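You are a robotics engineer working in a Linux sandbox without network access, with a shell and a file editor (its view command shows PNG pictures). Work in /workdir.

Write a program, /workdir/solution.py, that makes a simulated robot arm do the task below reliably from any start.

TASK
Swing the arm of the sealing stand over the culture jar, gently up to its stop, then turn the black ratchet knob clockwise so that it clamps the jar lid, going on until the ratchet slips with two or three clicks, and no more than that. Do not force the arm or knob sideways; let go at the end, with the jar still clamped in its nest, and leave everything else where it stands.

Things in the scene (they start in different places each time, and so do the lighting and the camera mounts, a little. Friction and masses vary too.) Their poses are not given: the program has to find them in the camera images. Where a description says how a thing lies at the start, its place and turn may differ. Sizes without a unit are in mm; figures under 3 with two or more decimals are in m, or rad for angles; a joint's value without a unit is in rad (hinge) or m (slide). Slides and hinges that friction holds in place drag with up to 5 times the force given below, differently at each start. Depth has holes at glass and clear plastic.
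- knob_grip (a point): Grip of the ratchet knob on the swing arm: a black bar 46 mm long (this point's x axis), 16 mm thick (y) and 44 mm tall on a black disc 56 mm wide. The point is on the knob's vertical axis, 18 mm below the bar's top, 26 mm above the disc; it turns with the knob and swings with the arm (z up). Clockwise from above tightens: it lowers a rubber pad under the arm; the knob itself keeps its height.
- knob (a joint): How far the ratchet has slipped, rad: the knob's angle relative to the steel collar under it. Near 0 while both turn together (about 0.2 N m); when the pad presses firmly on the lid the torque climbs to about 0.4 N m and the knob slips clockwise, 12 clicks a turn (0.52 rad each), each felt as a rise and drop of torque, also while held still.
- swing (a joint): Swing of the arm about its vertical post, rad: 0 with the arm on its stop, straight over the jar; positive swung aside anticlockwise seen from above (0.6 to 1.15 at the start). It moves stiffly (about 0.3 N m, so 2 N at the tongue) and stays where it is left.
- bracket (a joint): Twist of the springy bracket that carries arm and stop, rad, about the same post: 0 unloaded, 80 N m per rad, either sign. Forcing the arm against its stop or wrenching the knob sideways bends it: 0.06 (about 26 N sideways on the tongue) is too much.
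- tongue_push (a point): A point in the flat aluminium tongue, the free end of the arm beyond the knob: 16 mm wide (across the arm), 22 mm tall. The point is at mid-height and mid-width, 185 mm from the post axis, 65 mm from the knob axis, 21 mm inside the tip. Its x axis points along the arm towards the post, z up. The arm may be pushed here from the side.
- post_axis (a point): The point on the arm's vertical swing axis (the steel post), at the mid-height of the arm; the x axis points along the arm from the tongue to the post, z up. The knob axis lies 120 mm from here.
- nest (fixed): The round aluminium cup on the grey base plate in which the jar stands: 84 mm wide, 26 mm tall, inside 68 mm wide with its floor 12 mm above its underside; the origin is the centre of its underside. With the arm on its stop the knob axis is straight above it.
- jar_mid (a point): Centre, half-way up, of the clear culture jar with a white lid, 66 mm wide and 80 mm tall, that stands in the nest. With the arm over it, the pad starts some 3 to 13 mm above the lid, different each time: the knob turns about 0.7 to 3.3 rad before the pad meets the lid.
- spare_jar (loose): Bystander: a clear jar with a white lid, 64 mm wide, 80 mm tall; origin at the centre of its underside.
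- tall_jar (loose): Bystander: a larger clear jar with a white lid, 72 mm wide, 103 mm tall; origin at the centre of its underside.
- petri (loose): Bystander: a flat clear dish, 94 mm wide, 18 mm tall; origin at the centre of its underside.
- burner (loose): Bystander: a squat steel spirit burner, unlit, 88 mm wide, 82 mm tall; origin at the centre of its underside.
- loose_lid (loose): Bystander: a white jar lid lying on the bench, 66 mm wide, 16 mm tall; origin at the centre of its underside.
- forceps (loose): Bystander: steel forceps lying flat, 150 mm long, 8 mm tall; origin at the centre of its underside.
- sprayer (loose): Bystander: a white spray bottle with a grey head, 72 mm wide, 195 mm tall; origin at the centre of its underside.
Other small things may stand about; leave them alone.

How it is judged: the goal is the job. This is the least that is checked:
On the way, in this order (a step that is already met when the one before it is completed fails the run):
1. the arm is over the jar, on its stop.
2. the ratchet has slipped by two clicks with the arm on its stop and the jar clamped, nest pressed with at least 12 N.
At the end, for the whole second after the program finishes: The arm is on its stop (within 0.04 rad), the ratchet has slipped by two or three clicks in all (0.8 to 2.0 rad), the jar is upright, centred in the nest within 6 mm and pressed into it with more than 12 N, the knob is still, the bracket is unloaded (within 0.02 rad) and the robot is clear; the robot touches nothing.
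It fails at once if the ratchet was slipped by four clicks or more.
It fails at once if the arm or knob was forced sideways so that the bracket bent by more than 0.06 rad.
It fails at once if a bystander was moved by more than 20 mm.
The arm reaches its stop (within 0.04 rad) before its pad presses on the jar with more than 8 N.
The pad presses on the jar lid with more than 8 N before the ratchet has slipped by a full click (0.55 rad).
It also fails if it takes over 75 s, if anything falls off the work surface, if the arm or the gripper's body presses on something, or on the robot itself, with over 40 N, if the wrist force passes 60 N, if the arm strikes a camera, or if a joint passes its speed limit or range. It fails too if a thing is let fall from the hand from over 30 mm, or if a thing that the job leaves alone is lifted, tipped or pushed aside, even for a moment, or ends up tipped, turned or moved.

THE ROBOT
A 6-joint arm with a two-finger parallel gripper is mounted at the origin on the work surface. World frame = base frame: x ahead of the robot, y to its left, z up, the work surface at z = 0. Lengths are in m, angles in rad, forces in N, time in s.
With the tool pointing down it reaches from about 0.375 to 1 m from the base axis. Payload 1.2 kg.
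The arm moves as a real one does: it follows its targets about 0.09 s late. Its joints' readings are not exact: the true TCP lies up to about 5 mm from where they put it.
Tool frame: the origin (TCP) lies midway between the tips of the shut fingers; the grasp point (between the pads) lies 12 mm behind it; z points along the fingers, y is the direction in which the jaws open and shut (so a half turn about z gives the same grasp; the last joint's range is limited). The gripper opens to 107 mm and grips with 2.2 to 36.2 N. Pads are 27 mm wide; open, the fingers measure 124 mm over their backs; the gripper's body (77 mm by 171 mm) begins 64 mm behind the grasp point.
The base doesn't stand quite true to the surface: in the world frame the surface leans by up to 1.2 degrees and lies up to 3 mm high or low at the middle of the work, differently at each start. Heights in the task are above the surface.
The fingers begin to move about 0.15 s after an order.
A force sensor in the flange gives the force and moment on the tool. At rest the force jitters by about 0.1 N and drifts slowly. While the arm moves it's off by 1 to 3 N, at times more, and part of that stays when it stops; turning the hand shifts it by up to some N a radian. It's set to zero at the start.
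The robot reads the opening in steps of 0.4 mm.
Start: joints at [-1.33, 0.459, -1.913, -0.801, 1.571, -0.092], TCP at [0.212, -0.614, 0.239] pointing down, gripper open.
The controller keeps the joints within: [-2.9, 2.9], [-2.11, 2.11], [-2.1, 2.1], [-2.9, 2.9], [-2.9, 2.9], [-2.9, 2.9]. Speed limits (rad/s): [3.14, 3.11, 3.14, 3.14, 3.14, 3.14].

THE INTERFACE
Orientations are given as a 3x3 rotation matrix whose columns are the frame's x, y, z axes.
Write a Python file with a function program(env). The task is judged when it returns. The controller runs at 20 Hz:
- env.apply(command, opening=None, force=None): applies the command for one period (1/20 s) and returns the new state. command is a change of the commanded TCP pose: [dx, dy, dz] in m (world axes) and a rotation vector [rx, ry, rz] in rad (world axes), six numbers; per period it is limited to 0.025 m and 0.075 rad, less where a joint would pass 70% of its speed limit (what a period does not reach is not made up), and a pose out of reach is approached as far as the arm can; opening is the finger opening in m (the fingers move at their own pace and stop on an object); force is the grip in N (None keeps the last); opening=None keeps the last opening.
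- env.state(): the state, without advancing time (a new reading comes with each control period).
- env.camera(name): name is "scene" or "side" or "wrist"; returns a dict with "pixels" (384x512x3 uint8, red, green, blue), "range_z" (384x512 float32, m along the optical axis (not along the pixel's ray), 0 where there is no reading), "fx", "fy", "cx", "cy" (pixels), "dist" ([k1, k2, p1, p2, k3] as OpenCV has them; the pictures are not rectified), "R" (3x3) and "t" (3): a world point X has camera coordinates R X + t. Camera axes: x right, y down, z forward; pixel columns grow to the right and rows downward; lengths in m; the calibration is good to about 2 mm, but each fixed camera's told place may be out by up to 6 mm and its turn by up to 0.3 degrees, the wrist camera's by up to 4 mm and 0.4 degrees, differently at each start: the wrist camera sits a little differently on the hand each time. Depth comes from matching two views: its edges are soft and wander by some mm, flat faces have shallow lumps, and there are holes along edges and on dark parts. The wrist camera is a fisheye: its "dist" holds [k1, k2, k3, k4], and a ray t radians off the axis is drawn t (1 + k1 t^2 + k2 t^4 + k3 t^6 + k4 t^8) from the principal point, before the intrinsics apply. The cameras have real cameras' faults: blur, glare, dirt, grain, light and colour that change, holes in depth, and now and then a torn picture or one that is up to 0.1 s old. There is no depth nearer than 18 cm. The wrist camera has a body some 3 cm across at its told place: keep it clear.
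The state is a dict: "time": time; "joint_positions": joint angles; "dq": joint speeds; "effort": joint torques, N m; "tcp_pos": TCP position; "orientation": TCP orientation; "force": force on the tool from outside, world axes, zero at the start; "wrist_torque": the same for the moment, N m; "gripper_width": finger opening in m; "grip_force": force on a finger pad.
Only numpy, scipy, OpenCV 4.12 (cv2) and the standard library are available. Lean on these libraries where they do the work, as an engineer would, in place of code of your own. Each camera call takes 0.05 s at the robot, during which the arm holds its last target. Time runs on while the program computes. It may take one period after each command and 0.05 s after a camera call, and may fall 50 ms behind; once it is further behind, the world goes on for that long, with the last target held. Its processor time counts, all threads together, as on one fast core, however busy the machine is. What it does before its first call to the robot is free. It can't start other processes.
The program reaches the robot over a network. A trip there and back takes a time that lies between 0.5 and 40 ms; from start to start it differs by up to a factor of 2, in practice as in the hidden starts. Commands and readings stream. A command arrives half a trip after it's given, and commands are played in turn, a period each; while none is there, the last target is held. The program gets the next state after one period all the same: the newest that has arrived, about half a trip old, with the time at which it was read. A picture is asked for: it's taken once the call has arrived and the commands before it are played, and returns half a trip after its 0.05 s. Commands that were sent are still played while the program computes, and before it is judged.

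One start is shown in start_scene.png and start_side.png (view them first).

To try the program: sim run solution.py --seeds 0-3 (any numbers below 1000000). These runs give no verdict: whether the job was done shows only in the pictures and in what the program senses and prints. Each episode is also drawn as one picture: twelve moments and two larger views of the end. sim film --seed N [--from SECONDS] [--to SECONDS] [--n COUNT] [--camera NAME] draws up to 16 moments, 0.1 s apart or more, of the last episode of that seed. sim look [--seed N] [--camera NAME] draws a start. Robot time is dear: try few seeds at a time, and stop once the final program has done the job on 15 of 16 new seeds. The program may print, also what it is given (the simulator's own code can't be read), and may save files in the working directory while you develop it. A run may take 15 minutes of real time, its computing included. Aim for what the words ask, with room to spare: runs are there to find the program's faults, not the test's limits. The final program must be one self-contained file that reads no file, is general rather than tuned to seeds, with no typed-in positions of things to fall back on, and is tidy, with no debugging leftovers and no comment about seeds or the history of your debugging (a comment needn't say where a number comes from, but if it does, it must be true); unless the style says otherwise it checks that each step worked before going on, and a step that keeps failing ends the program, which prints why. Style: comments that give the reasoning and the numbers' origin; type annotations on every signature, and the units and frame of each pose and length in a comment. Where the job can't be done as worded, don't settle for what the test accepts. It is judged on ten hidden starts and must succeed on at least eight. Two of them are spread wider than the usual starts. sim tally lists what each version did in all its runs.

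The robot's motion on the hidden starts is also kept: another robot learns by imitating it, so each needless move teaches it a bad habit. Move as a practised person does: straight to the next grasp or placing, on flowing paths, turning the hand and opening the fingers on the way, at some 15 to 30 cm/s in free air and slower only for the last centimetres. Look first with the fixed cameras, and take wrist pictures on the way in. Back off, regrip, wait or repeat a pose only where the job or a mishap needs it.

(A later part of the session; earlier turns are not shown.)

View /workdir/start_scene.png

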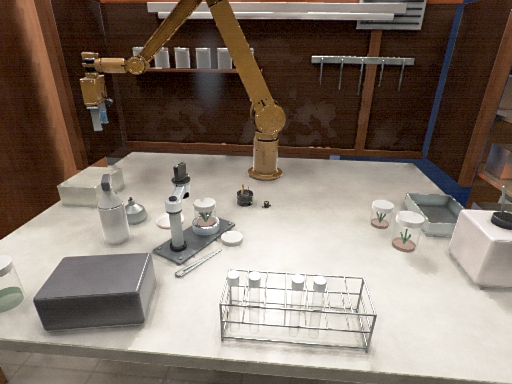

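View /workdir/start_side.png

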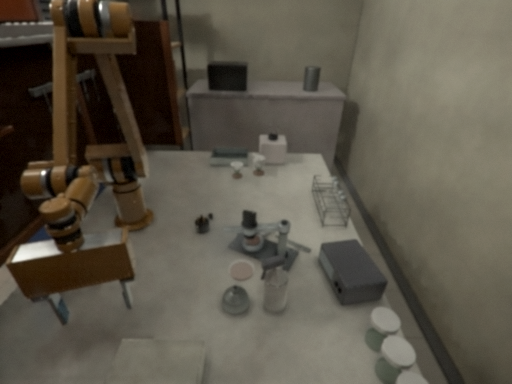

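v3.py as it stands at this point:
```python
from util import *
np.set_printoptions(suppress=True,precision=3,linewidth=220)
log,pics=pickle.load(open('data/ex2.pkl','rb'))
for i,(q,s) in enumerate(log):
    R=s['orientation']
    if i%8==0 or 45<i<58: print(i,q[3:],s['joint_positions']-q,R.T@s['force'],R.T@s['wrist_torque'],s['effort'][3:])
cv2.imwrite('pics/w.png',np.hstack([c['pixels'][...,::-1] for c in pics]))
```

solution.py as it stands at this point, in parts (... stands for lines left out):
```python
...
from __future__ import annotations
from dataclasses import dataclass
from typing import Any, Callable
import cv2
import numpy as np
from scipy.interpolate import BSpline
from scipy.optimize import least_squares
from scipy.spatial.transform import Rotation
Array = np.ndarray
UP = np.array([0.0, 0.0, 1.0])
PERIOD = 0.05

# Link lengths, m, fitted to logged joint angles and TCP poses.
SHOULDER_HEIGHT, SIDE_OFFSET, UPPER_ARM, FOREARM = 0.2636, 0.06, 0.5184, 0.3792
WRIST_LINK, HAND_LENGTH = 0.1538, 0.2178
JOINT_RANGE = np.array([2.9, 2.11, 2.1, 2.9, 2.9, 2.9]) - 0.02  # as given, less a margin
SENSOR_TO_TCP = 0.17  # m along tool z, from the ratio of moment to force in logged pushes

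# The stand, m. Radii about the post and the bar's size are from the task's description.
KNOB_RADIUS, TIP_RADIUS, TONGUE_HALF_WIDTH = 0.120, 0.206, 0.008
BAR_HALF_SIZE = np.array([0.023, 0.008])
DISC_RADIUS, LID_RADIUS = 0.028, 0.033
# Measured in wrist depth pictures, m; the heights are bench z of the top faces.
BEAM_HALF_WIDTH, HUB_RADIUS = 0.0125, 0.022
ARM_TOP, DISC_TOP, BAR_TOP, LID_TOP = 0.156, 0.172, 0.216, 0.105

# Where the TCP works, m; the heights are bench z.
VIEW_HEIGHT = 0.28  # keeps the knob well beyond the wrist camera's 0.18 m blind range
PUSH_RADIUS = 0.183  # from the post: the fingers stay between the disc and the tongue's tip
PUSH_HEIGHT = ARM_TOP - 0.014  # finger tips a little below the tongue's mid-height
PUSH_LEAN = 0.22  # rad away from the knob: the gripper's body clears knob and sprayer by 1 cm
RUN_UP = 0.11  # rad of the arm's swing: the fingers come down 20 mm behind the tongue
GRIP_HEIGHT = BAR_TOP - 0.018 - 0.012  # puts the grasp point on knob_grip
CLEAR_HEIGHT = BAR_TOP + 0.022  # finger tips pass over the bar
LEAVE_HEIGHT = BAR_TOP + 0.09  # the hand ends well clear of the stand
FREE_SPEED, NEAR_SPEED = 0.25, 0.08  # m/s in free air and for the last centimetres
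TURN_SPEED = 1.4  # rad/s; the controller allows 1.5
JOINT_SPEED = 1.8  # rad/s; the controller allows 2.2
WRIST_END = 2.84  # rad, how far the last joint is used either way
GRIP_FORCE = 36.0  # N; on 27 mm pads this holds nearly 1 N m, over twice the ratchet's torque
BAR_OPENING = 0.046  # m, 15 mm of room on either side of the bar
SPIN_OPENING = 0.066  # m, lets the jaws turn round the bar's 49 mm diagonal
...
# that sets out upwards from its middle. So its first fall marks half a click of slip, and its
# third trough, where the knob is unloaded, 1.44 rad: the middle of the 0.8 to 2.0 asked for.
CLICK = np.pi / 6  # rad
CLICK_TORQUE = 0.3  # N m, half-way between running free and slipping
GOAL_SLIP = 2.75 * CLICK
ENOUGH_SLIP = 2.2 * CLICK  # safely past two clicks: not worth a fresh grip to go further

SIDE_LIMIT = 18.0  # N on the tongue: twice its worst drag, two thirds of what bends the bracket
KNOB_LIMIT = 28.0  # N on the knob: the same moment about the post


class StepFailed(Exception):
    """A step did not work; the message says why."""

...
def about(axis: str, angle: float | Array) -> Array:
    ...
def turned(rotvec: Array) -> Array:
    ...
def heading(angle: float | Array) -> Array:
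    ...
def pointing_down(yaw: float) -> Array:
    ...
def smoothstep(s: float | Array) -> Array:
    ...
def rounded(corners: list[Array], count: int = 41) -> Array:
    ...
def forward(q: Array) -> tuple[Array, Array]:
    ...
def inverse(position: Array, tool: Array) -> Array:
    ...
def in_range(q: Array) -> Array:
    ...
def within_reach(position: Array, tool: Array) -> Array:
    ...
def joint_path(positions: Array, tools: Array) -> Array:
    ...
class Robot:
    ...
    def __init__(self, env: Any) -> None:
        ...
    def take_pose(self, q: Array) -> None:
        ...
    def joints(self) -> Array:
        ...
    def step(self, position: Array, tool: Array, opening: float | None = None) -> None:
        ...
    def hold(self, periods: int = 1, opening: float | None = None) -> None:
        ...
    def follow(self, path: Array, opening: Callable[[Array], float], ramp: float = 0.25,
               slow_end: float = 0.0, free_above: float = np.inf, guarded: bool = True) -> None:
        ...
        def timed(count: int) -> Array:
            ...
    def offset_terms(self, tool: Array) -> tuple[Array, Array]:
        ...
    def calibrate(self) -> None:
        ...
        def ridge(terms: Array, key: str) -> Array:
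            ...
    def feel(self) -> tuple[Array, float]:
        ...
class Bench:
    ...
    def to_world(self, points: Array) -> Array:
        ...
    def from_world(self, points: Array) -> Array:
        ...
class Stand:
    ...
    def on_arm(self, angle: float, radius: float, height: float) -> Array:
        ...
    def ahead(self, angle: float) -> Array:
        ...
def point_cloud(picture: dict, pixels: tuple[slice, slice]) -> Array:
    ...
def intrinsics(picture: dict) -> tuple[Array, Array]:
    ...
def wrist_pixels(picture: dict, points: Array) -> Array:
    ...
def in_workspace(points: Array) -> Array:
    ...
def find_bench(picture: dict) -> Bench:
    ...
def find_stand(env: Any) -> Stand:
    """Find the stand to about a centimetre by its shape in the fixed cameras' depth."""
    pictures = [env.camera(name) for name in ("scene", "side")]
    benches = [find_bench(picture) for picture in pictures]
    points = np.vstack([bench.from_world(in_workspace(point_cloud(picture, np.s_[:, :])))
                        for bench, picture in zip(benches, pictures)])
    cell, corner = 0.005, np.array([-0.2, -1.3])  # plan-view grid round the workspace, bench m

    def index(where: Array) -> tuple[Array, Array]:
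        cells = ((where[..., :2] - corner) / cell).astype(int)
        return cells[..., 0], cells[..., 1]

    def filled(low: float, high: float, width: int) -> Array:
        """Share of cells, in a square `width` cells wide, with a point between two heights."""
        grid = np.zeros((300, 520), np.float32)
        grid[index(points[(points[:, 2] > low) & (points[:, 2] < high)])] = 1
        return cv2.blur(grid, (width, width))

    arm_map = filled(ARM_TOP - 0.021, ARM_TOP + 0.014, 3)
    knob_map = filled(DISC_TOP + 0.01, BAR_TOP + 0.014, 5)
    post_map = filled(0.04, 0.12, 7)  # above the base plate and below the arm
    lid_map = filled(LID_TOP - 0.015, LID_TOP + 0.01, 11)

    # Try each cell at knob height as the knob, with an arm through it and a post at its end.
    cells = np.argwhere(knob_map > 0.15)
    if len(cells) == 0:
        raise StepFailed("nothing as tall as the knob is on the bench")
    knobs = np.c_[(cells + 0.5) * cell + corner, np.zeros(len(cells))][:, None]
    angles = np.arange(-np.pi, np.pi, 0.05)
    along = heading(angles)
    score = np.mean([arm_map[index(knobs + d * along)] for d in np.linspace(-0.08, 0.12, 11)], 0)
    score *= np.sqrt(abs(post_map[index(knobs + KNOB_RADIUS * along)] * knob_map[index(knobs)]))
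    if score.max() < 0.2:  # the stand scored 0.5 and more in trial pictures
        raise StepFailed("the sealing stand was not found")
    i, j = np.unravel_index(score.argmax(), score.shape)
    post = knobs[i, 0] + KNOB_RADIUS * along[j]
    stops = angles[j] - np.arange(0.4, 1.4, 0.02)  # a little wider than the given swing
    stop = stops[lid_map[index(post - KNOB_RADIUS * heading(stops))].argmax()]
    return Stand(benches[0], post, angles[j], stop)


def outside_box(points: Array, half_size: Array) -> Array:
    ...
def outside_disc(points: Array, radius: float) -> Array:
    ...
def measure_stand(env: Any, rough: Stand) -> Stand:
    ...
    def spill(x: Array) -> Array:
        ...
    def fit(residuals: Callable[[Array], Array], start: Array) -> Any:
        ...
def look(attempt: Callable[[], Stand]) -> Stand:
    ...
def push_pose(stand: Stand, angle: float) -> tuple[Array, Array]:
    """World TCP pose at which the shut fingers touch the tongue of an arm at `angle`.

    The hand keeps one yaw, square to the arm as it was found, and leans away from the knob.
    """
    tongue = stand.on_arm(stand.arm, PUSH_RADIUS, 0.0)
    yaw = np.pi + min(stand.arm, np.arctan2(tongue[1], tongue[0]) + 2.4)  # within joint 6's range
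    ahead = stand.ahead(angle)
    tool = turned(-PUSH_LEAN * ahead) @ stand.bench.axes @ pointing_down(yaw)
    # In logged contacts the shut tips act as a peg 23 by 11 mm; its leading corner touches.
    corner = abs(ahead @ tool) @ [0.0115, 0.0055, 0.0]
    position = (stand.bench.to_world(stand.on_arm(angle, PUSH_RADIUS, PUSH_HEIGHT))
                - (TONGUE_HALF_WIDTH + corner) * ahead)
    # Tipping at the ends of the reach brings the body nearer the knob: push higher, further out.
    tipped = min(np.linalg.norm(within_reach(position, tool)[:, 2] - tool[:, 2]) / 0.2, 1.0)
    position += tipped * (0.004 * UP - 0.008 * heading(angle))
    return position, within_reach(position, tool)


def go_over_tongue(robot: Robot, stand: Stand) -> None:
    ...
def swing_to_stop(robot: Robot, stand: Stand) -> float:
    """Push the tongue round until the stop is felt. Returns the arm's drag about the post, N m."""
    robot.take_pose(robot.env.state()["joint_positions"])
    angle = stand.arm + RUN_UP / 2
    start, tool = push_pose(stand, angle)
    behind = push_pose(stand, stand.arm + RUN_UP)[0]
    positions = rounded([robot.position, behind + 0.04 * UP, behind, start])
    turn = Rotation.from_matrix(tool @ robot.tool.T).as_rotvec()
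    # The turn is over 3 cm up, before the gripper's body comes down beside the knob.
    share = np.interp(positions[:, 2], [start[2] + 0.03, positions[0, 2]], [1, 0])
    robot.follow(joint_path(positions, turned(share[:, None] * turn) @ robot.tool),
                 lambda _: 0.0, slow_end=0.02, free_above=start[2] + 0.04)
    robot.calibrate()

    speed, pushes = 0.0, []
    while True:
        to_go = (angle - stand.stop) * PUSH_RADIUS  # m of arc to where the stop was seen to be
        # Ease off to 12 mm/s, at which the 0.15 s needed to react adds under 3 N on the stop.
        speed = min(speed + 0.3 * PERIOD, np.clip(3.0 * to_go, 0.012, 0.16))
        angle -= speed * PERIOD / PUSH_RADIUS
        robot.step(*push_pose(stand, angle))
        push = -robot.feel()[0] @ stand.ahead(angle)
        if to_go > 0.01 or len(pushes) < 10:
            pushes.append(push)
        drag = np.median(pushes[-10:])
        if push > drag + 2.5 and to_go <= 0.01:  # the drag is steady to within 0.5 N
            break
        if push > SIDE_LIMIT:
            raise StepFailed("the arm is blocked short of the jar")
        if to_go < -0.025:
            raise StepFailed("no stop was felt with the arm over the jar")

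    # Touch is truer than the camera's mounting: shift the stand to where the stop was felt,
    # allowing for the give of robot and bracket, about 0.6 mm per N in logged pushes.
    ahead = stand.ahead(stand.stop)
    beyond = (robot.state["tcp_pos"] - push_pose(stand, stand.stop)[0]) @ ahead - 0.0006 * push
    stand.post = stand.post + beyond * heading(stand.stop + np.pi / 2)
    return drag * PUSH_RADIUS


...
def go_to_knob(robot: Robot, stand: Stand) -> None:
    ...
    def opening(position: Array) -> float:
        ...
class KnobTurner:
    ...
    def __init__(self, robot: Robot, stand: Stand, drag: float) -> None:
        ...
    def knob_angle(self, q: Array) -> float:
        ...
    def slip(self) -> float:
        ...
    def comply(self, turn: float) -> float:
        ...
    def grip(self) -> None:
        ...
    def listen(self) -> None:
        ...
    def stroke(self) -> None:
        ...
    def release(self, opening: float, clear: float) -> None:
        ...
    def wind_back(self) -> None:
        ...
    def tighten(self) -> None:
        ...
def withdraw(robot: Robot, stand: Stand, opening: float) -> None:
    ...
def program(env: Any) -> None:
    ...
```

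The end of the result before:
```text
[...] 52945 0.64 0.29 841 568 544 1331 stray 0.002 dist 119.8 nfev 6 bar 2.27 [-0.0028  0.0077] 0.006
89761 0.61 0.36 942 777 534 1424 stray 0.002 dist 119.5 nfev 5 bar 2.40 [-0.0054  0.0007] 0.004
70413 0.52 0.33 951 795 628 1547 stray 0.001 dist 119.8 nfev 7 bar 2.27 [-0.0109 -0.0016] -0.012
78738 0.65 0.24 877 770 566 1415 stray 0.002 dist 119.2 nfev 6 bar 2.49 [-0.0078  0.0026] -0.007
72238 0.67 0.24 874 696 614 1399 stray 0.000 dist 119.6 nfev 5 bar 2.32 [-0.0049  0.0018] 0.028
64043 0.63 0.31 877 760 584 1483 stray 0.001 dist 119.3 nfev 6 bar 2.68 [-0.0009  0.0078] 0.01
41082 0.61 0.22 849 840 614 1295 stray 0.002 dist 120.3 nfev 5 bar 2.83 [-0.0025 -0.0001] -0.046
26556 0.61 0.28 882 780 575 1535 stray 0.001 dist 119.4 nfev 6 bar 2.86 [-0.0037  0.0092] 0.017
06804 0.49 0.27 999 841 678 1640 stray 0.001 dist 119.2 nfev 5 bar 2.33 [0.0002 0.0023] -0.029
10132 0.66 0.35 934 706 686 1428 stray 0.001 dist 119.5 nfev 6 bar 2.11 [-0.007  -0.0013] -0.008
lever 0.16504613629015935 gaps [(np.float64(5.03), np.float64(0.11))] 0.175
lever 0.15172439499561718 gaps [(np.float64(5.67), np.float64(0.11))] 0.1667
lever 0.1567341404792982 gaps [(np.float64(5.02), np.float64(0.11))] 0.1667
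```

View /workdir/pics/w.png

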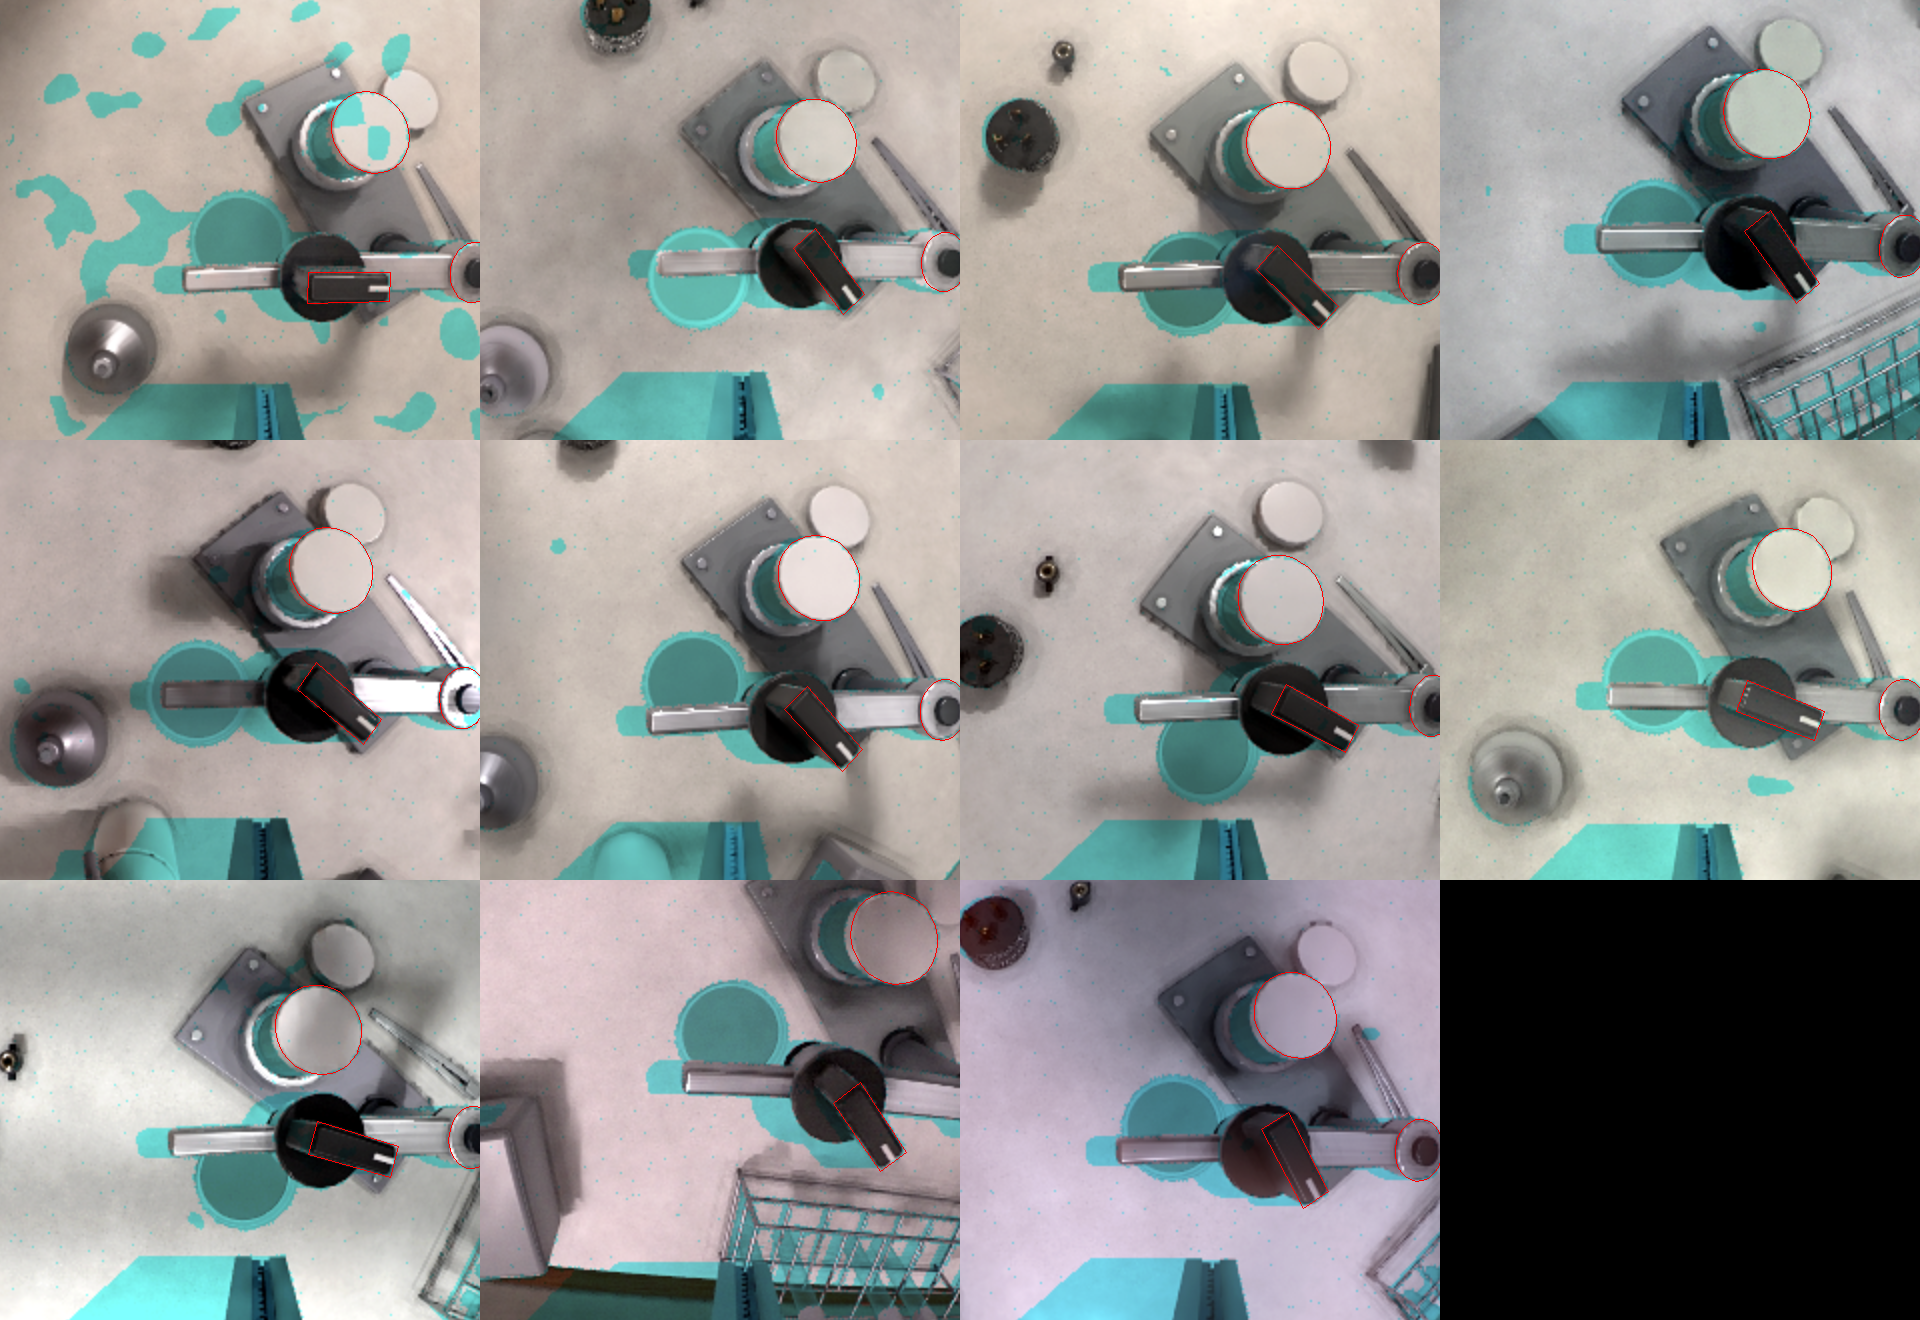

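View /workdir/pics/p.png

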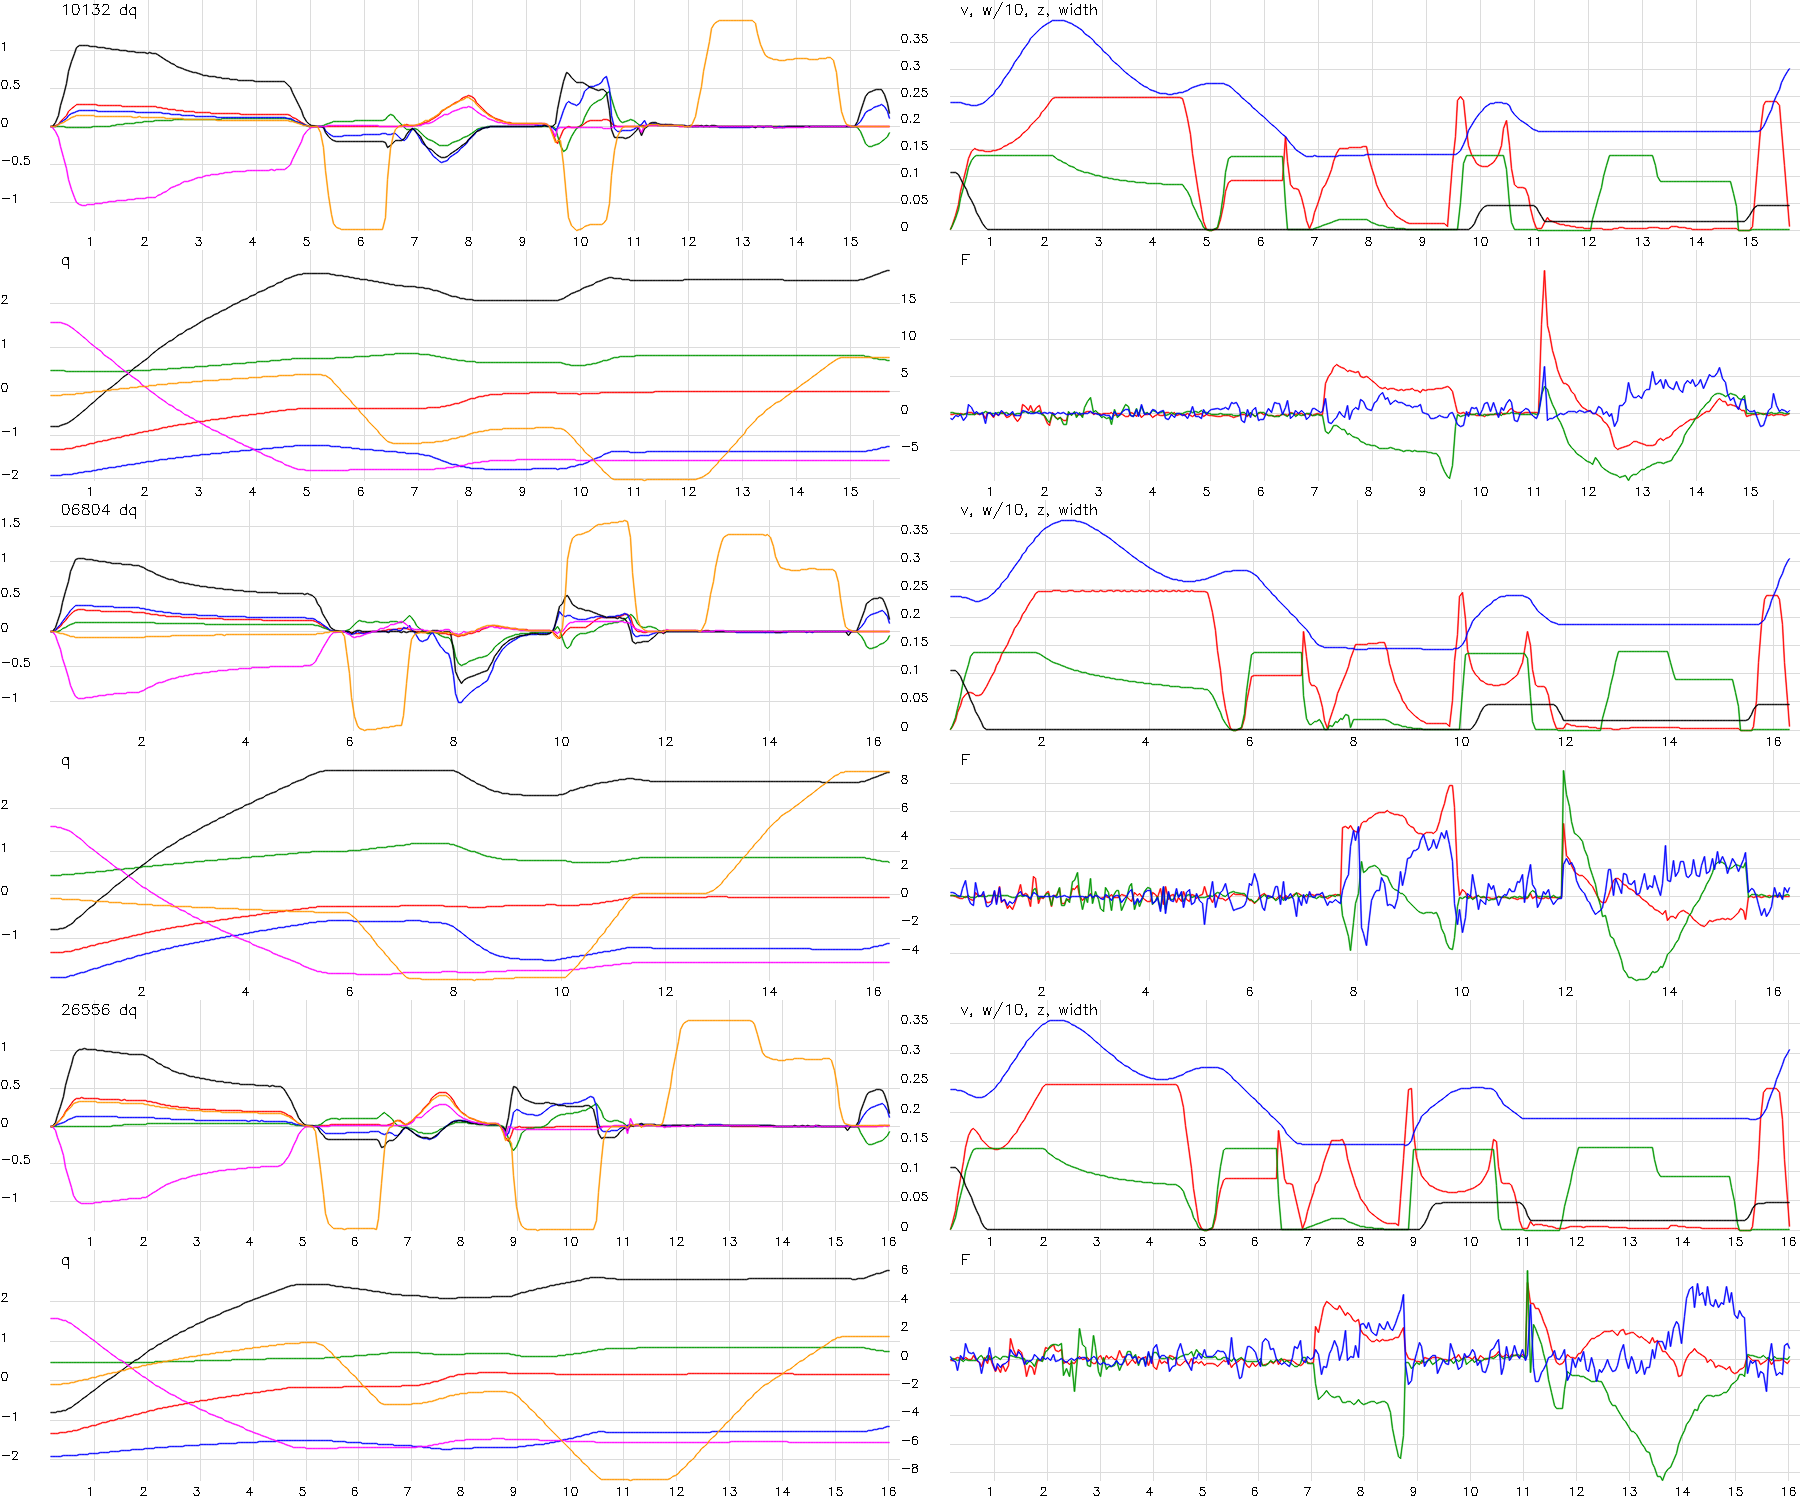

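```bash
cd /workdir; python3 - <<'E'
s=open('solution.py').read()
def rep(a,b):
    global s
    assert s.count(a)==1,a
    s=s.replace(a,b)
rep("""    # In logged contacts the shut tips act as a peg 23 by 11 mm; its leading corner touches.
    corner = abs(ahead @ tool) @ [0.0115, 0.0055, 0.0]""","""    # By the gripper's given sizes the shut fingers are a peg 27 by 17 mm; a corner leads.
    corner = abs(ahead @ tool) @ [0.0135, 0.0085, 0.0]""")
rep("""    # allowing for the give of robot and bracket, about 0.6 mm per N in logged pushes.
    ahead = stand.ahead(stand.stop)
    beyond = (robot.state["tcp_pos"] - push_pose(stand, stand.stop)[0]) @ ahead - 0.0006 * push
    stand.post = stand.post + beyond * heading(stand.stop + np.pi / 2)
""","""    # less the bracket's give, and 1 mm on so that the grip errs towards the stop, not off it.
    beyond = (robot.state["tcp_pos"] - push_pose(stand, stand.stop)[0]) @ stand.ahead(stand.stop)
    give = push * PUSH_RADIUS ** 2 / BRACKET_STIFFNESS
    stand.post = stand.post + (beyond - give + 0.001) * heading(stand.stop + np.pi / 2)
""")
rep("DISC_RADIUS, LID_RADIUS = 0.028, 0.033\n","DISC_RADIUS, LID_RADIUS = 0.028, 0.033\nBRACKET_STIFFNESS = 80.0  # N m per rad\n")
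rep("# The stand, m. Radii about the post and the bar's size are from the task's description.","# The stand as the task describes it, m; the knob's and the tip's radii are about the post.")
rep("from the ratio of moment to force in logged pushes","about the ratio of moment to force in logged pushes")
rep("scored 0.5 and more","scored about 0.5 or more")
rep("N on the tongue: twice its worst drag, two thirds of what bends the bracket","N on the tongue: half-way from its worst drag to what is too much")
rep("slow_end=0.02, free","slow_end=0.03, free")
open('solution.py','w').write(s)
E
cat solution.py tail.py > dbg.py; for s in 12 15; do sim run dbg.py --seeds $s | grep -v drawn; done; python3 fuzz.py | head -5; awk 'length>100' solution.py
```

```text
seed 12: ran (17.75 s)
  peaks (forces smoothed over 0.04 s; joint_speed as a share of its limit): {'wrist_N': 9.01, 'joint_speed': 0.45}
  printed:
    Jar clamped: 3 clicks felt, 1.44 rad of slip.
    tag 26556
    nest r 0.551 stop -0.18 swing 0.66 drag 0.49 beyond -0.6 | err ahead 0.2 radial 5.9 maxF 7.0 pull 0.7 lean 3.0 regrips 0 [2.45 2.98 3.47]
1 run
seed 15: ran (17.47 s)
  peaks (forces smoothed over 0.04 s; joint_speed as a share of its limit): {'wrist_N': 9.12, 'joint_speed': 0.44}
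  printed:
    Jar clamped: 3 clicks felt, 1.44 rad of slip.
    tag 10132
    nest r 0.532 stop -0.10 swing 0.91 drag 0.81 beyond 3.5 | err ahead -0.8 radial 6.3 maxF 14.0 pull 1.9 lean 3.0 regrips 0 [1.56 2.1  2.63]
1 run
Counter({'ok': 250})
[[ 0.0123  0.0699  0.0714 -0.0134  0.22   11.35    0.5267  0.0543]
 [ 0.0125  0.0699  0.0869 -0.0126  0.3396 12.3     0.6135  0.817 ]
 [ 0.0125  0.0699  0.0887 -0.0105  0.4053 12.5765  0.6293  0.9133]
 [ 0.0125  0.07    0.0898  0.      0.5756 13.3     0.642   0.9407]]
```

```bash
cd /workdir; sim run solution.py --seeds 100-107
```

```text
seed 100: ran (16.99 s)
  peaks (forces smoothed over 0.04 s; joint_speed as a share of its limit): {'wrist_N': 6.5, 'joint_speed': 0.44}
  printed:
    Jar clamped: 3 clicks felt, 1.44 rad of slip.
seed 101: ran (20.15 s)
  peaks (forces smoothed over 0.04 s; joint_speed as a share of its limit): {'wrist_N': 8.13, 'joint_speed': 0.47}
  printed:
    Jar clamped: 3 clicks felt, 1.44 rad of slip.
seed 102: ran (17.03 s)
  peaks (forces smoothed over 0.04 s; joint_speed as a share of its limit): {'wrist_N': 9.91, 'joint_speed': 0.45}
  printed:
    Jar clamped: 3 clicks felt, 1.44 rad of slip.
seed 103: ran (16.9 s)
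  peaks (forces smoothed over 0.04 s; joint_speed as a share of its limit): {'wrist_N': 7.46, 'joint_speed': 0.44}
  printed:
    Jar clamped: 3 clicks felt, 1.44 rad of slip.
seed 104: ran (17.1 s)
  peaks (forces smoothed over 0.04 s; joint_speed as a share of its limit): {'wrist_N': 10.48, 'joint_speed': 0.45}
  printed:
    Jar clamped: 3 clicks felt, 1.44 rad of slip.
seed 105: ran (19.64 s)
  peaks (forces smoothed over 0.04 s; joint_speed as a share of its limit): {'wrist_N': 6.86, 'joint_speed': 0.5}
  printed:
    Jar clamped: 3 clicks felt, 1.44 rad of slip.
seed 106: ran (21.6 s)
  peaks (forces smoothed over 0.04 s; joint_speed as a share of its limit): {'wrist_N': 8.68, 'joint_speed': 0.48}
  printed:
    Jar clamped: 3 clicks felt, 1.44 rad of slip.
seed 107: ran (20.45 s)
  peaks (forces smoothed over 0.04 s; joint_speed as a share of its limit): {'wrist_N': 8.49, 'joint_speed': 0.55}
  printed:
    Jar clamped: 3 clicks felt, 1.44 rad of slip.
seed 100 drawn, picture: /workdir/pics/film_42_100.png
seed 101 drawn, picture: /workdir/pics/film_42_101.png
seed 102 drawn, picture: /workdir/pics/film_42_102.png
seed 103 drawn, picture: /workdir/pics/film_42_103.png
seed 104 drawn, picture: /workdir/pics/film_42_104.png
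seed 105 drawn, picture: /workdir/pics/film_42_105.png
seed 106 drawn, picture: /workdir/pics/film_42_106.png
seed 107 drawn, picture: /workdir/pics/film_42_107.png
8 run
```

```bash
cd /workdir; sim run solution.py --seeds 108-115 | grep -v drawn; sim tally; python3 - <<'E'
import cv2,glob,numpy as np
ims=[]
for s in range(100,116):
    im=cv2.imread(glob.glob(f'pics/film_*_{s}.png')[0])[790:1030,790:1030];im=cv2.resize(cv2.convertScaleAbs(im,alpha=170/np.median(im)),None,fx=2,fy=2,interpolation=2);cv2.putText(im,str(s),(5,470),0,.7,(0,0,255),2);ims.append(im)
cv2.imwrite('pics/w.png',np.vstack([np.hstack(ims[i:i+4]) for i in range(0,16,4)]))
E
```

View /workdir/pics/w.png

```text
seed 108: ran (17.64 s)
  peaks (forces smoothed over 0.04 s; joint_speed as a share of its limit): {'wrist_N': 9.53, 'joint_speed': 0.45}
  printed:
    Jar clamped: 3 clicks felt, 1.44 rad of slip.
seed 109: ran (21.84 s)
  peaks (forces smoothed over 0.04 s; joint_speed as a share of its limit): {'wrist_N': 10.84, 'joint_speed': 0.48}
  printed:
    Jar clamped: 3 clicks felt, 1.44 rad of slip.
seed 110: ran (17.74 s)
  peaks (forces smoothed over 0.04 s; joint_speed as a share of its limit): {'wrist_N': 7.05, 'joint_speed': 0.45}
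  printed:
    Jar clamped: 3 clicks felt, 1.44 rad of slip.
seed 111: ran (16.89 s)
  peaks (forces smoothed over 0.04 s; joint_speed as a share of its limit): {'wrist_N': 10.12, 'joint_speed': 0.45}
  printed:
    Jar clamped: 3 clicks felt, 1.44 rad of slip.
seed 112: ran (17.0 s)
  peaks (forces smoothed over 0.04 s; joint_speed as a share of its limit): {'wrist_N': 12.01, 'joint_speed': 0.46}
  printed:
    Jar clamped: 3 clicks felt, 1.44 rad of slip.
seed 113: ran (20.39 s)
  peaks (forces smoothed over 0.04 s; joint_speed as a share of its limit): {'wrist_N': 9.44, 'joint_speed': 0.55}
  printed:
    Jar clamped: 3 clicks felt, 1.44 rad of slip.
seed 114: ran (21.15 s)
  peaks (forces smoothed over 0.04 s; joint_speed as a share of its limit): {'wrist_N': 9.92, 'joint_speed': 0.51}
  printed:
    Jar clamped: 3 clicks felt, 1.44 rad of slip.
seed 115: ran (20.85 s)
  peaks (forces smoothed over 0.04 s; joint_speed as a share of its limit): {'wrist_N': 9.66, 'joint_speed': 0.55}
  printed:
    Jar clamped: 3 clicks felt, 1.44 rad of slip.
8 run
version 1, cap.py: 1 runs, on seeds 0; peak wrist force 0 N, highest fall 0 mm, largest shift of a thing to be left alone 0 mm
version 2, cap.py: 15 runs, on seeds 1-15; peak wrist force 0 N, highest fall 0 mm, largest shift of a thing to be left alone 0 mm
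version 3, ex1.py: 3 runs, on seeds 0-2; peak wrist force 2 N, highest fall 0 mm, largest shift of a thing to be left alone 0 mm
version 4, ex2.py: 1 runs, on seeds 0; peak wrist force 0 N, highest fall 0 mm, largest shift of a thing to be left alone 0 mm
version 5, dbg.py: 2 runs, on seeds 0-1; peak wrist force 10 N, highest fall 0 mm, largest shift of a thing to be left alone 0 mm
version 6, dbg.py: 4 runs, on seeds 1-4; peak wrist force 11 N, highest fall 0 mm, largest shift of a thing to be left alone 0 mm
version 7, dbg.py: 6 runs, on seeds 10-15; peak wrist force 17 N, highest fall 0 mm, largest shift of a thing to be left alone 0 mm
version 8, dbg.py: 2 runs, on seeds 12,15; peak wrist force 9 N, highest fall 0 mm, largest shift of a thing to be left alone 0 mm
version 9, solution.py as it stands: 16 runs, on seeds 100-115; peak wrist force 12 N, highest fall 0 mm, largest shift of a thing to be left alone 0 mm
```

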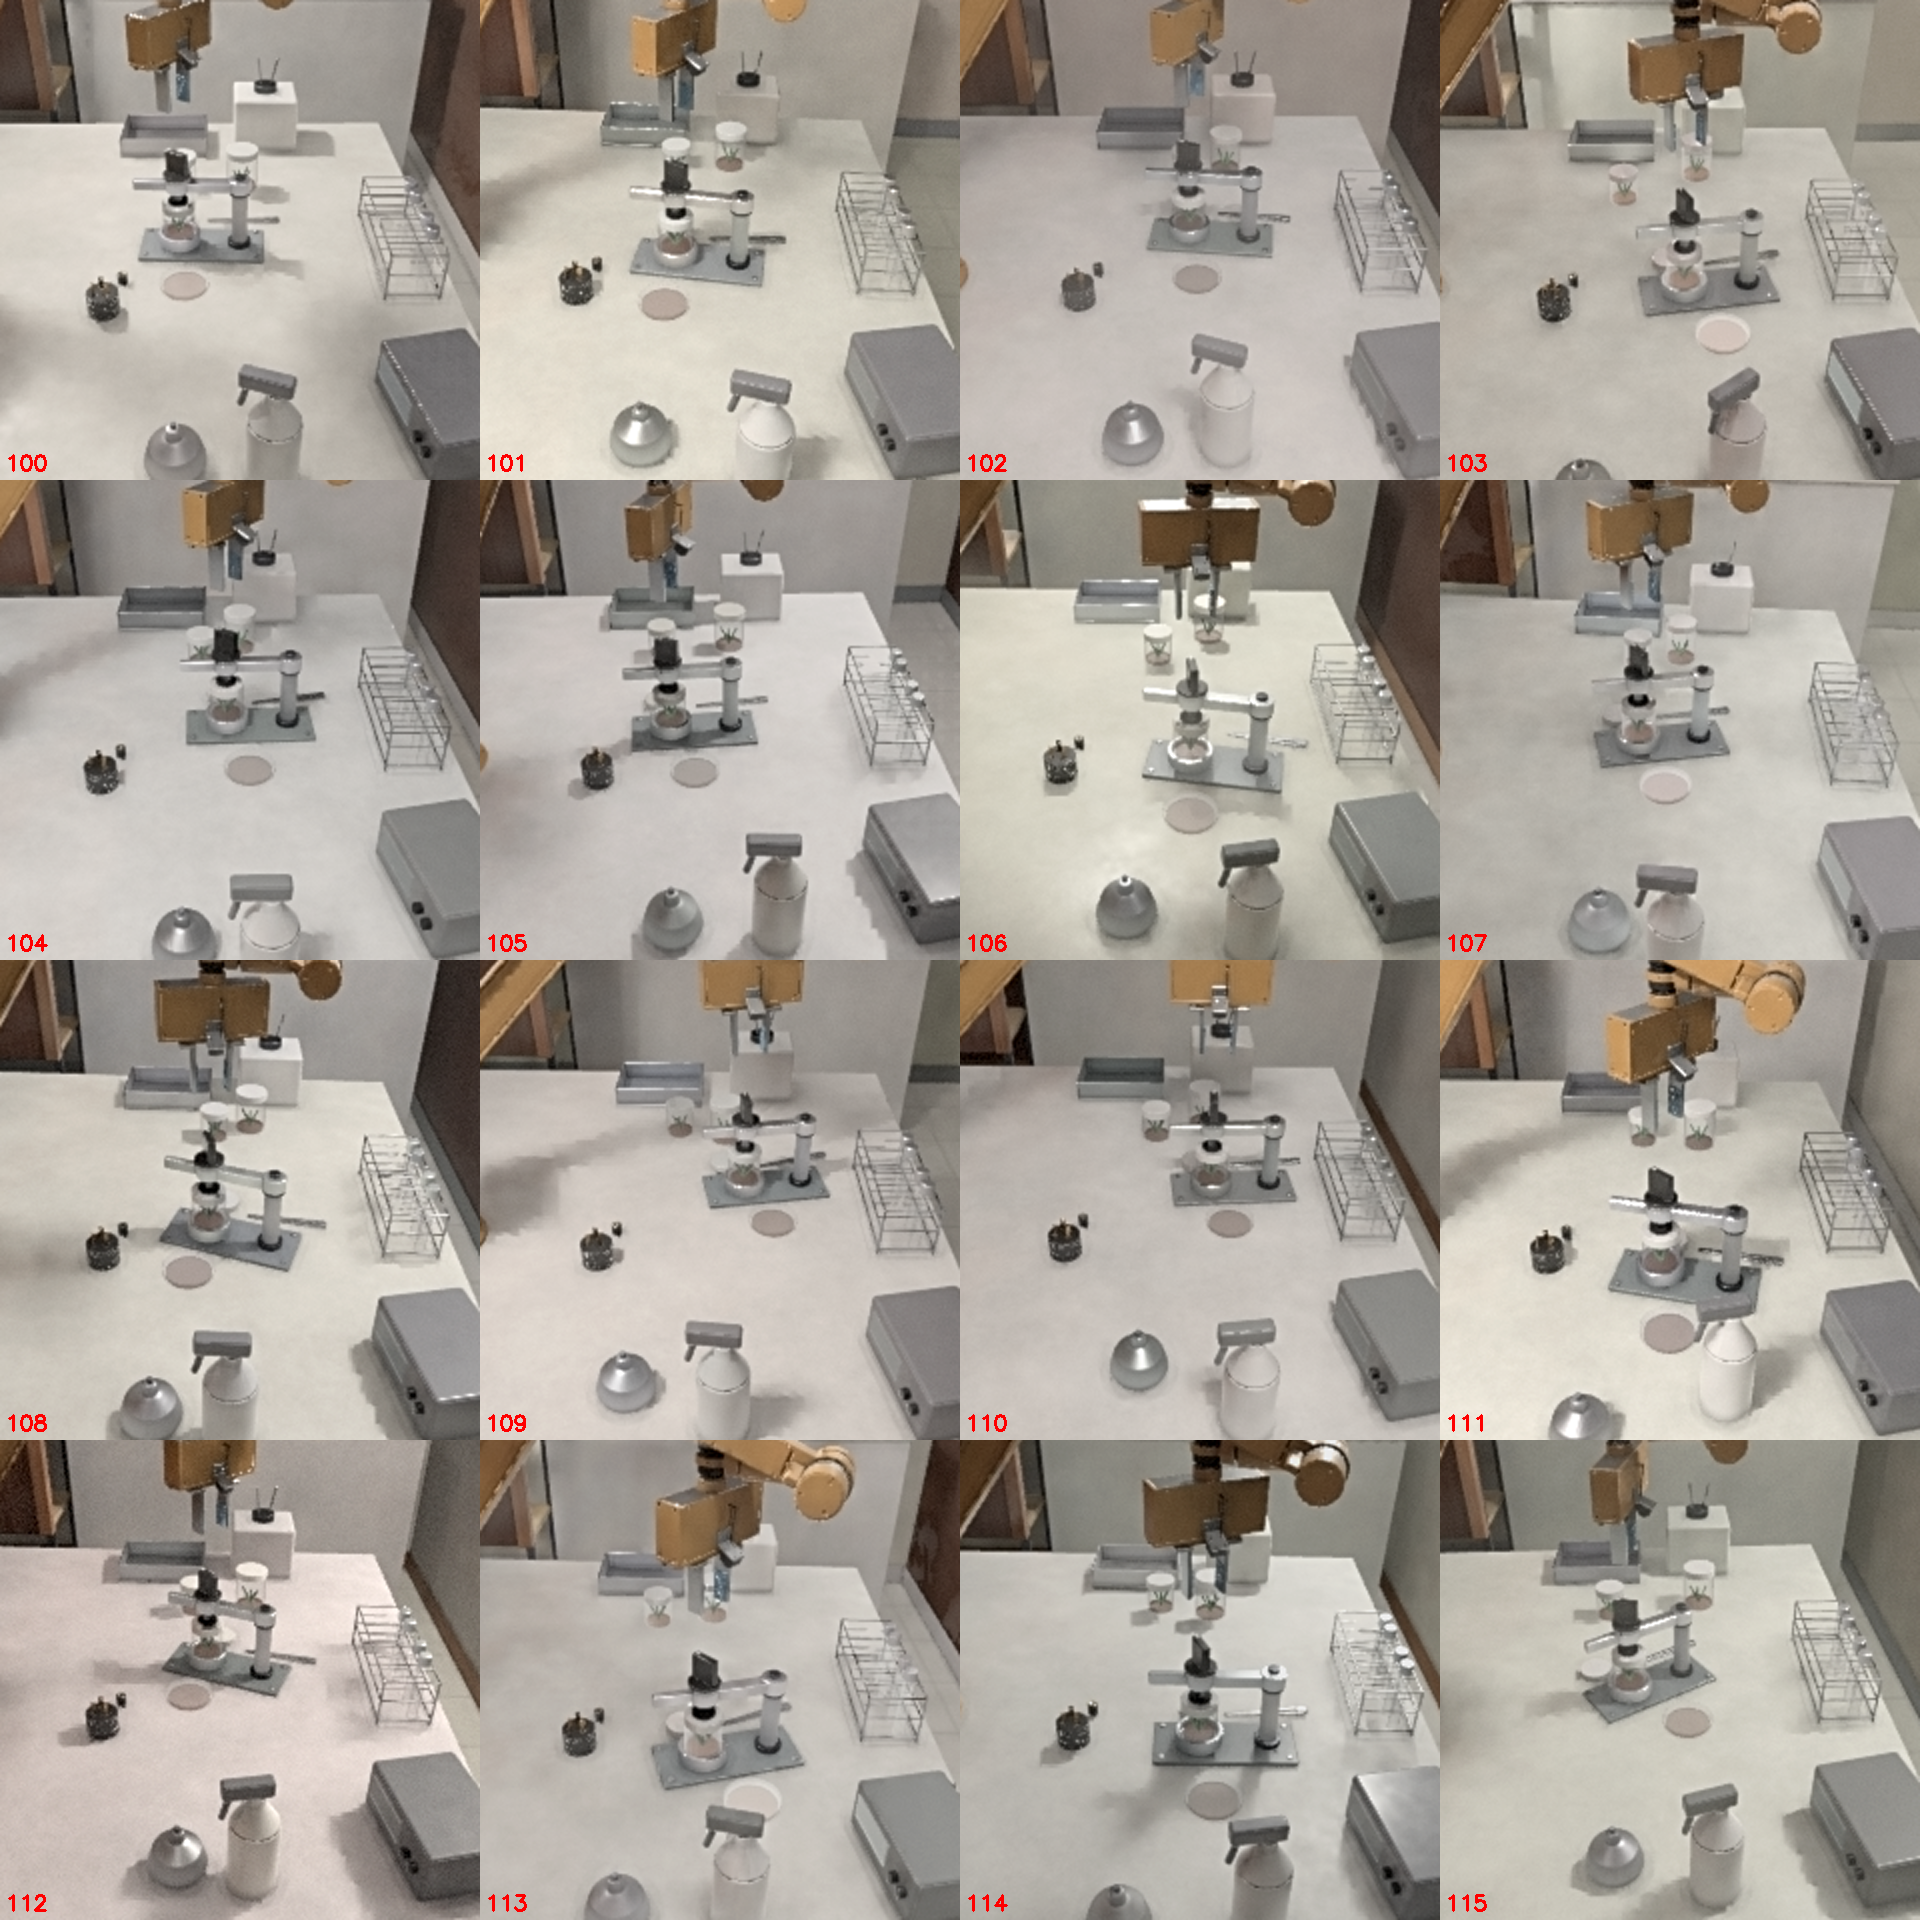

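```bash
cd /workdir; grep -nE "LOG\b|pickle|open\(|seed" solution.py; python3 - <<'E'
import ast
t=ast.parse(open('solution.py').read())
print('unannotated:',[f.name for f in ast.walk(t) if isinstance(f,ast.FunctionDef) and (f.returns is None or any(a.annotation is None and a.arg!='self' for a in f.args.args))])
E
wc -l solution.py; sim tally | tail -1
```

```text
unannotated: []
718 solution.py
version 9, solution.py as it stands: 16 runs, on seeds 100-115; peak wrist force 12 N, highest fall 0 mm, largest shift of a thing to be left alone 0 mm
```

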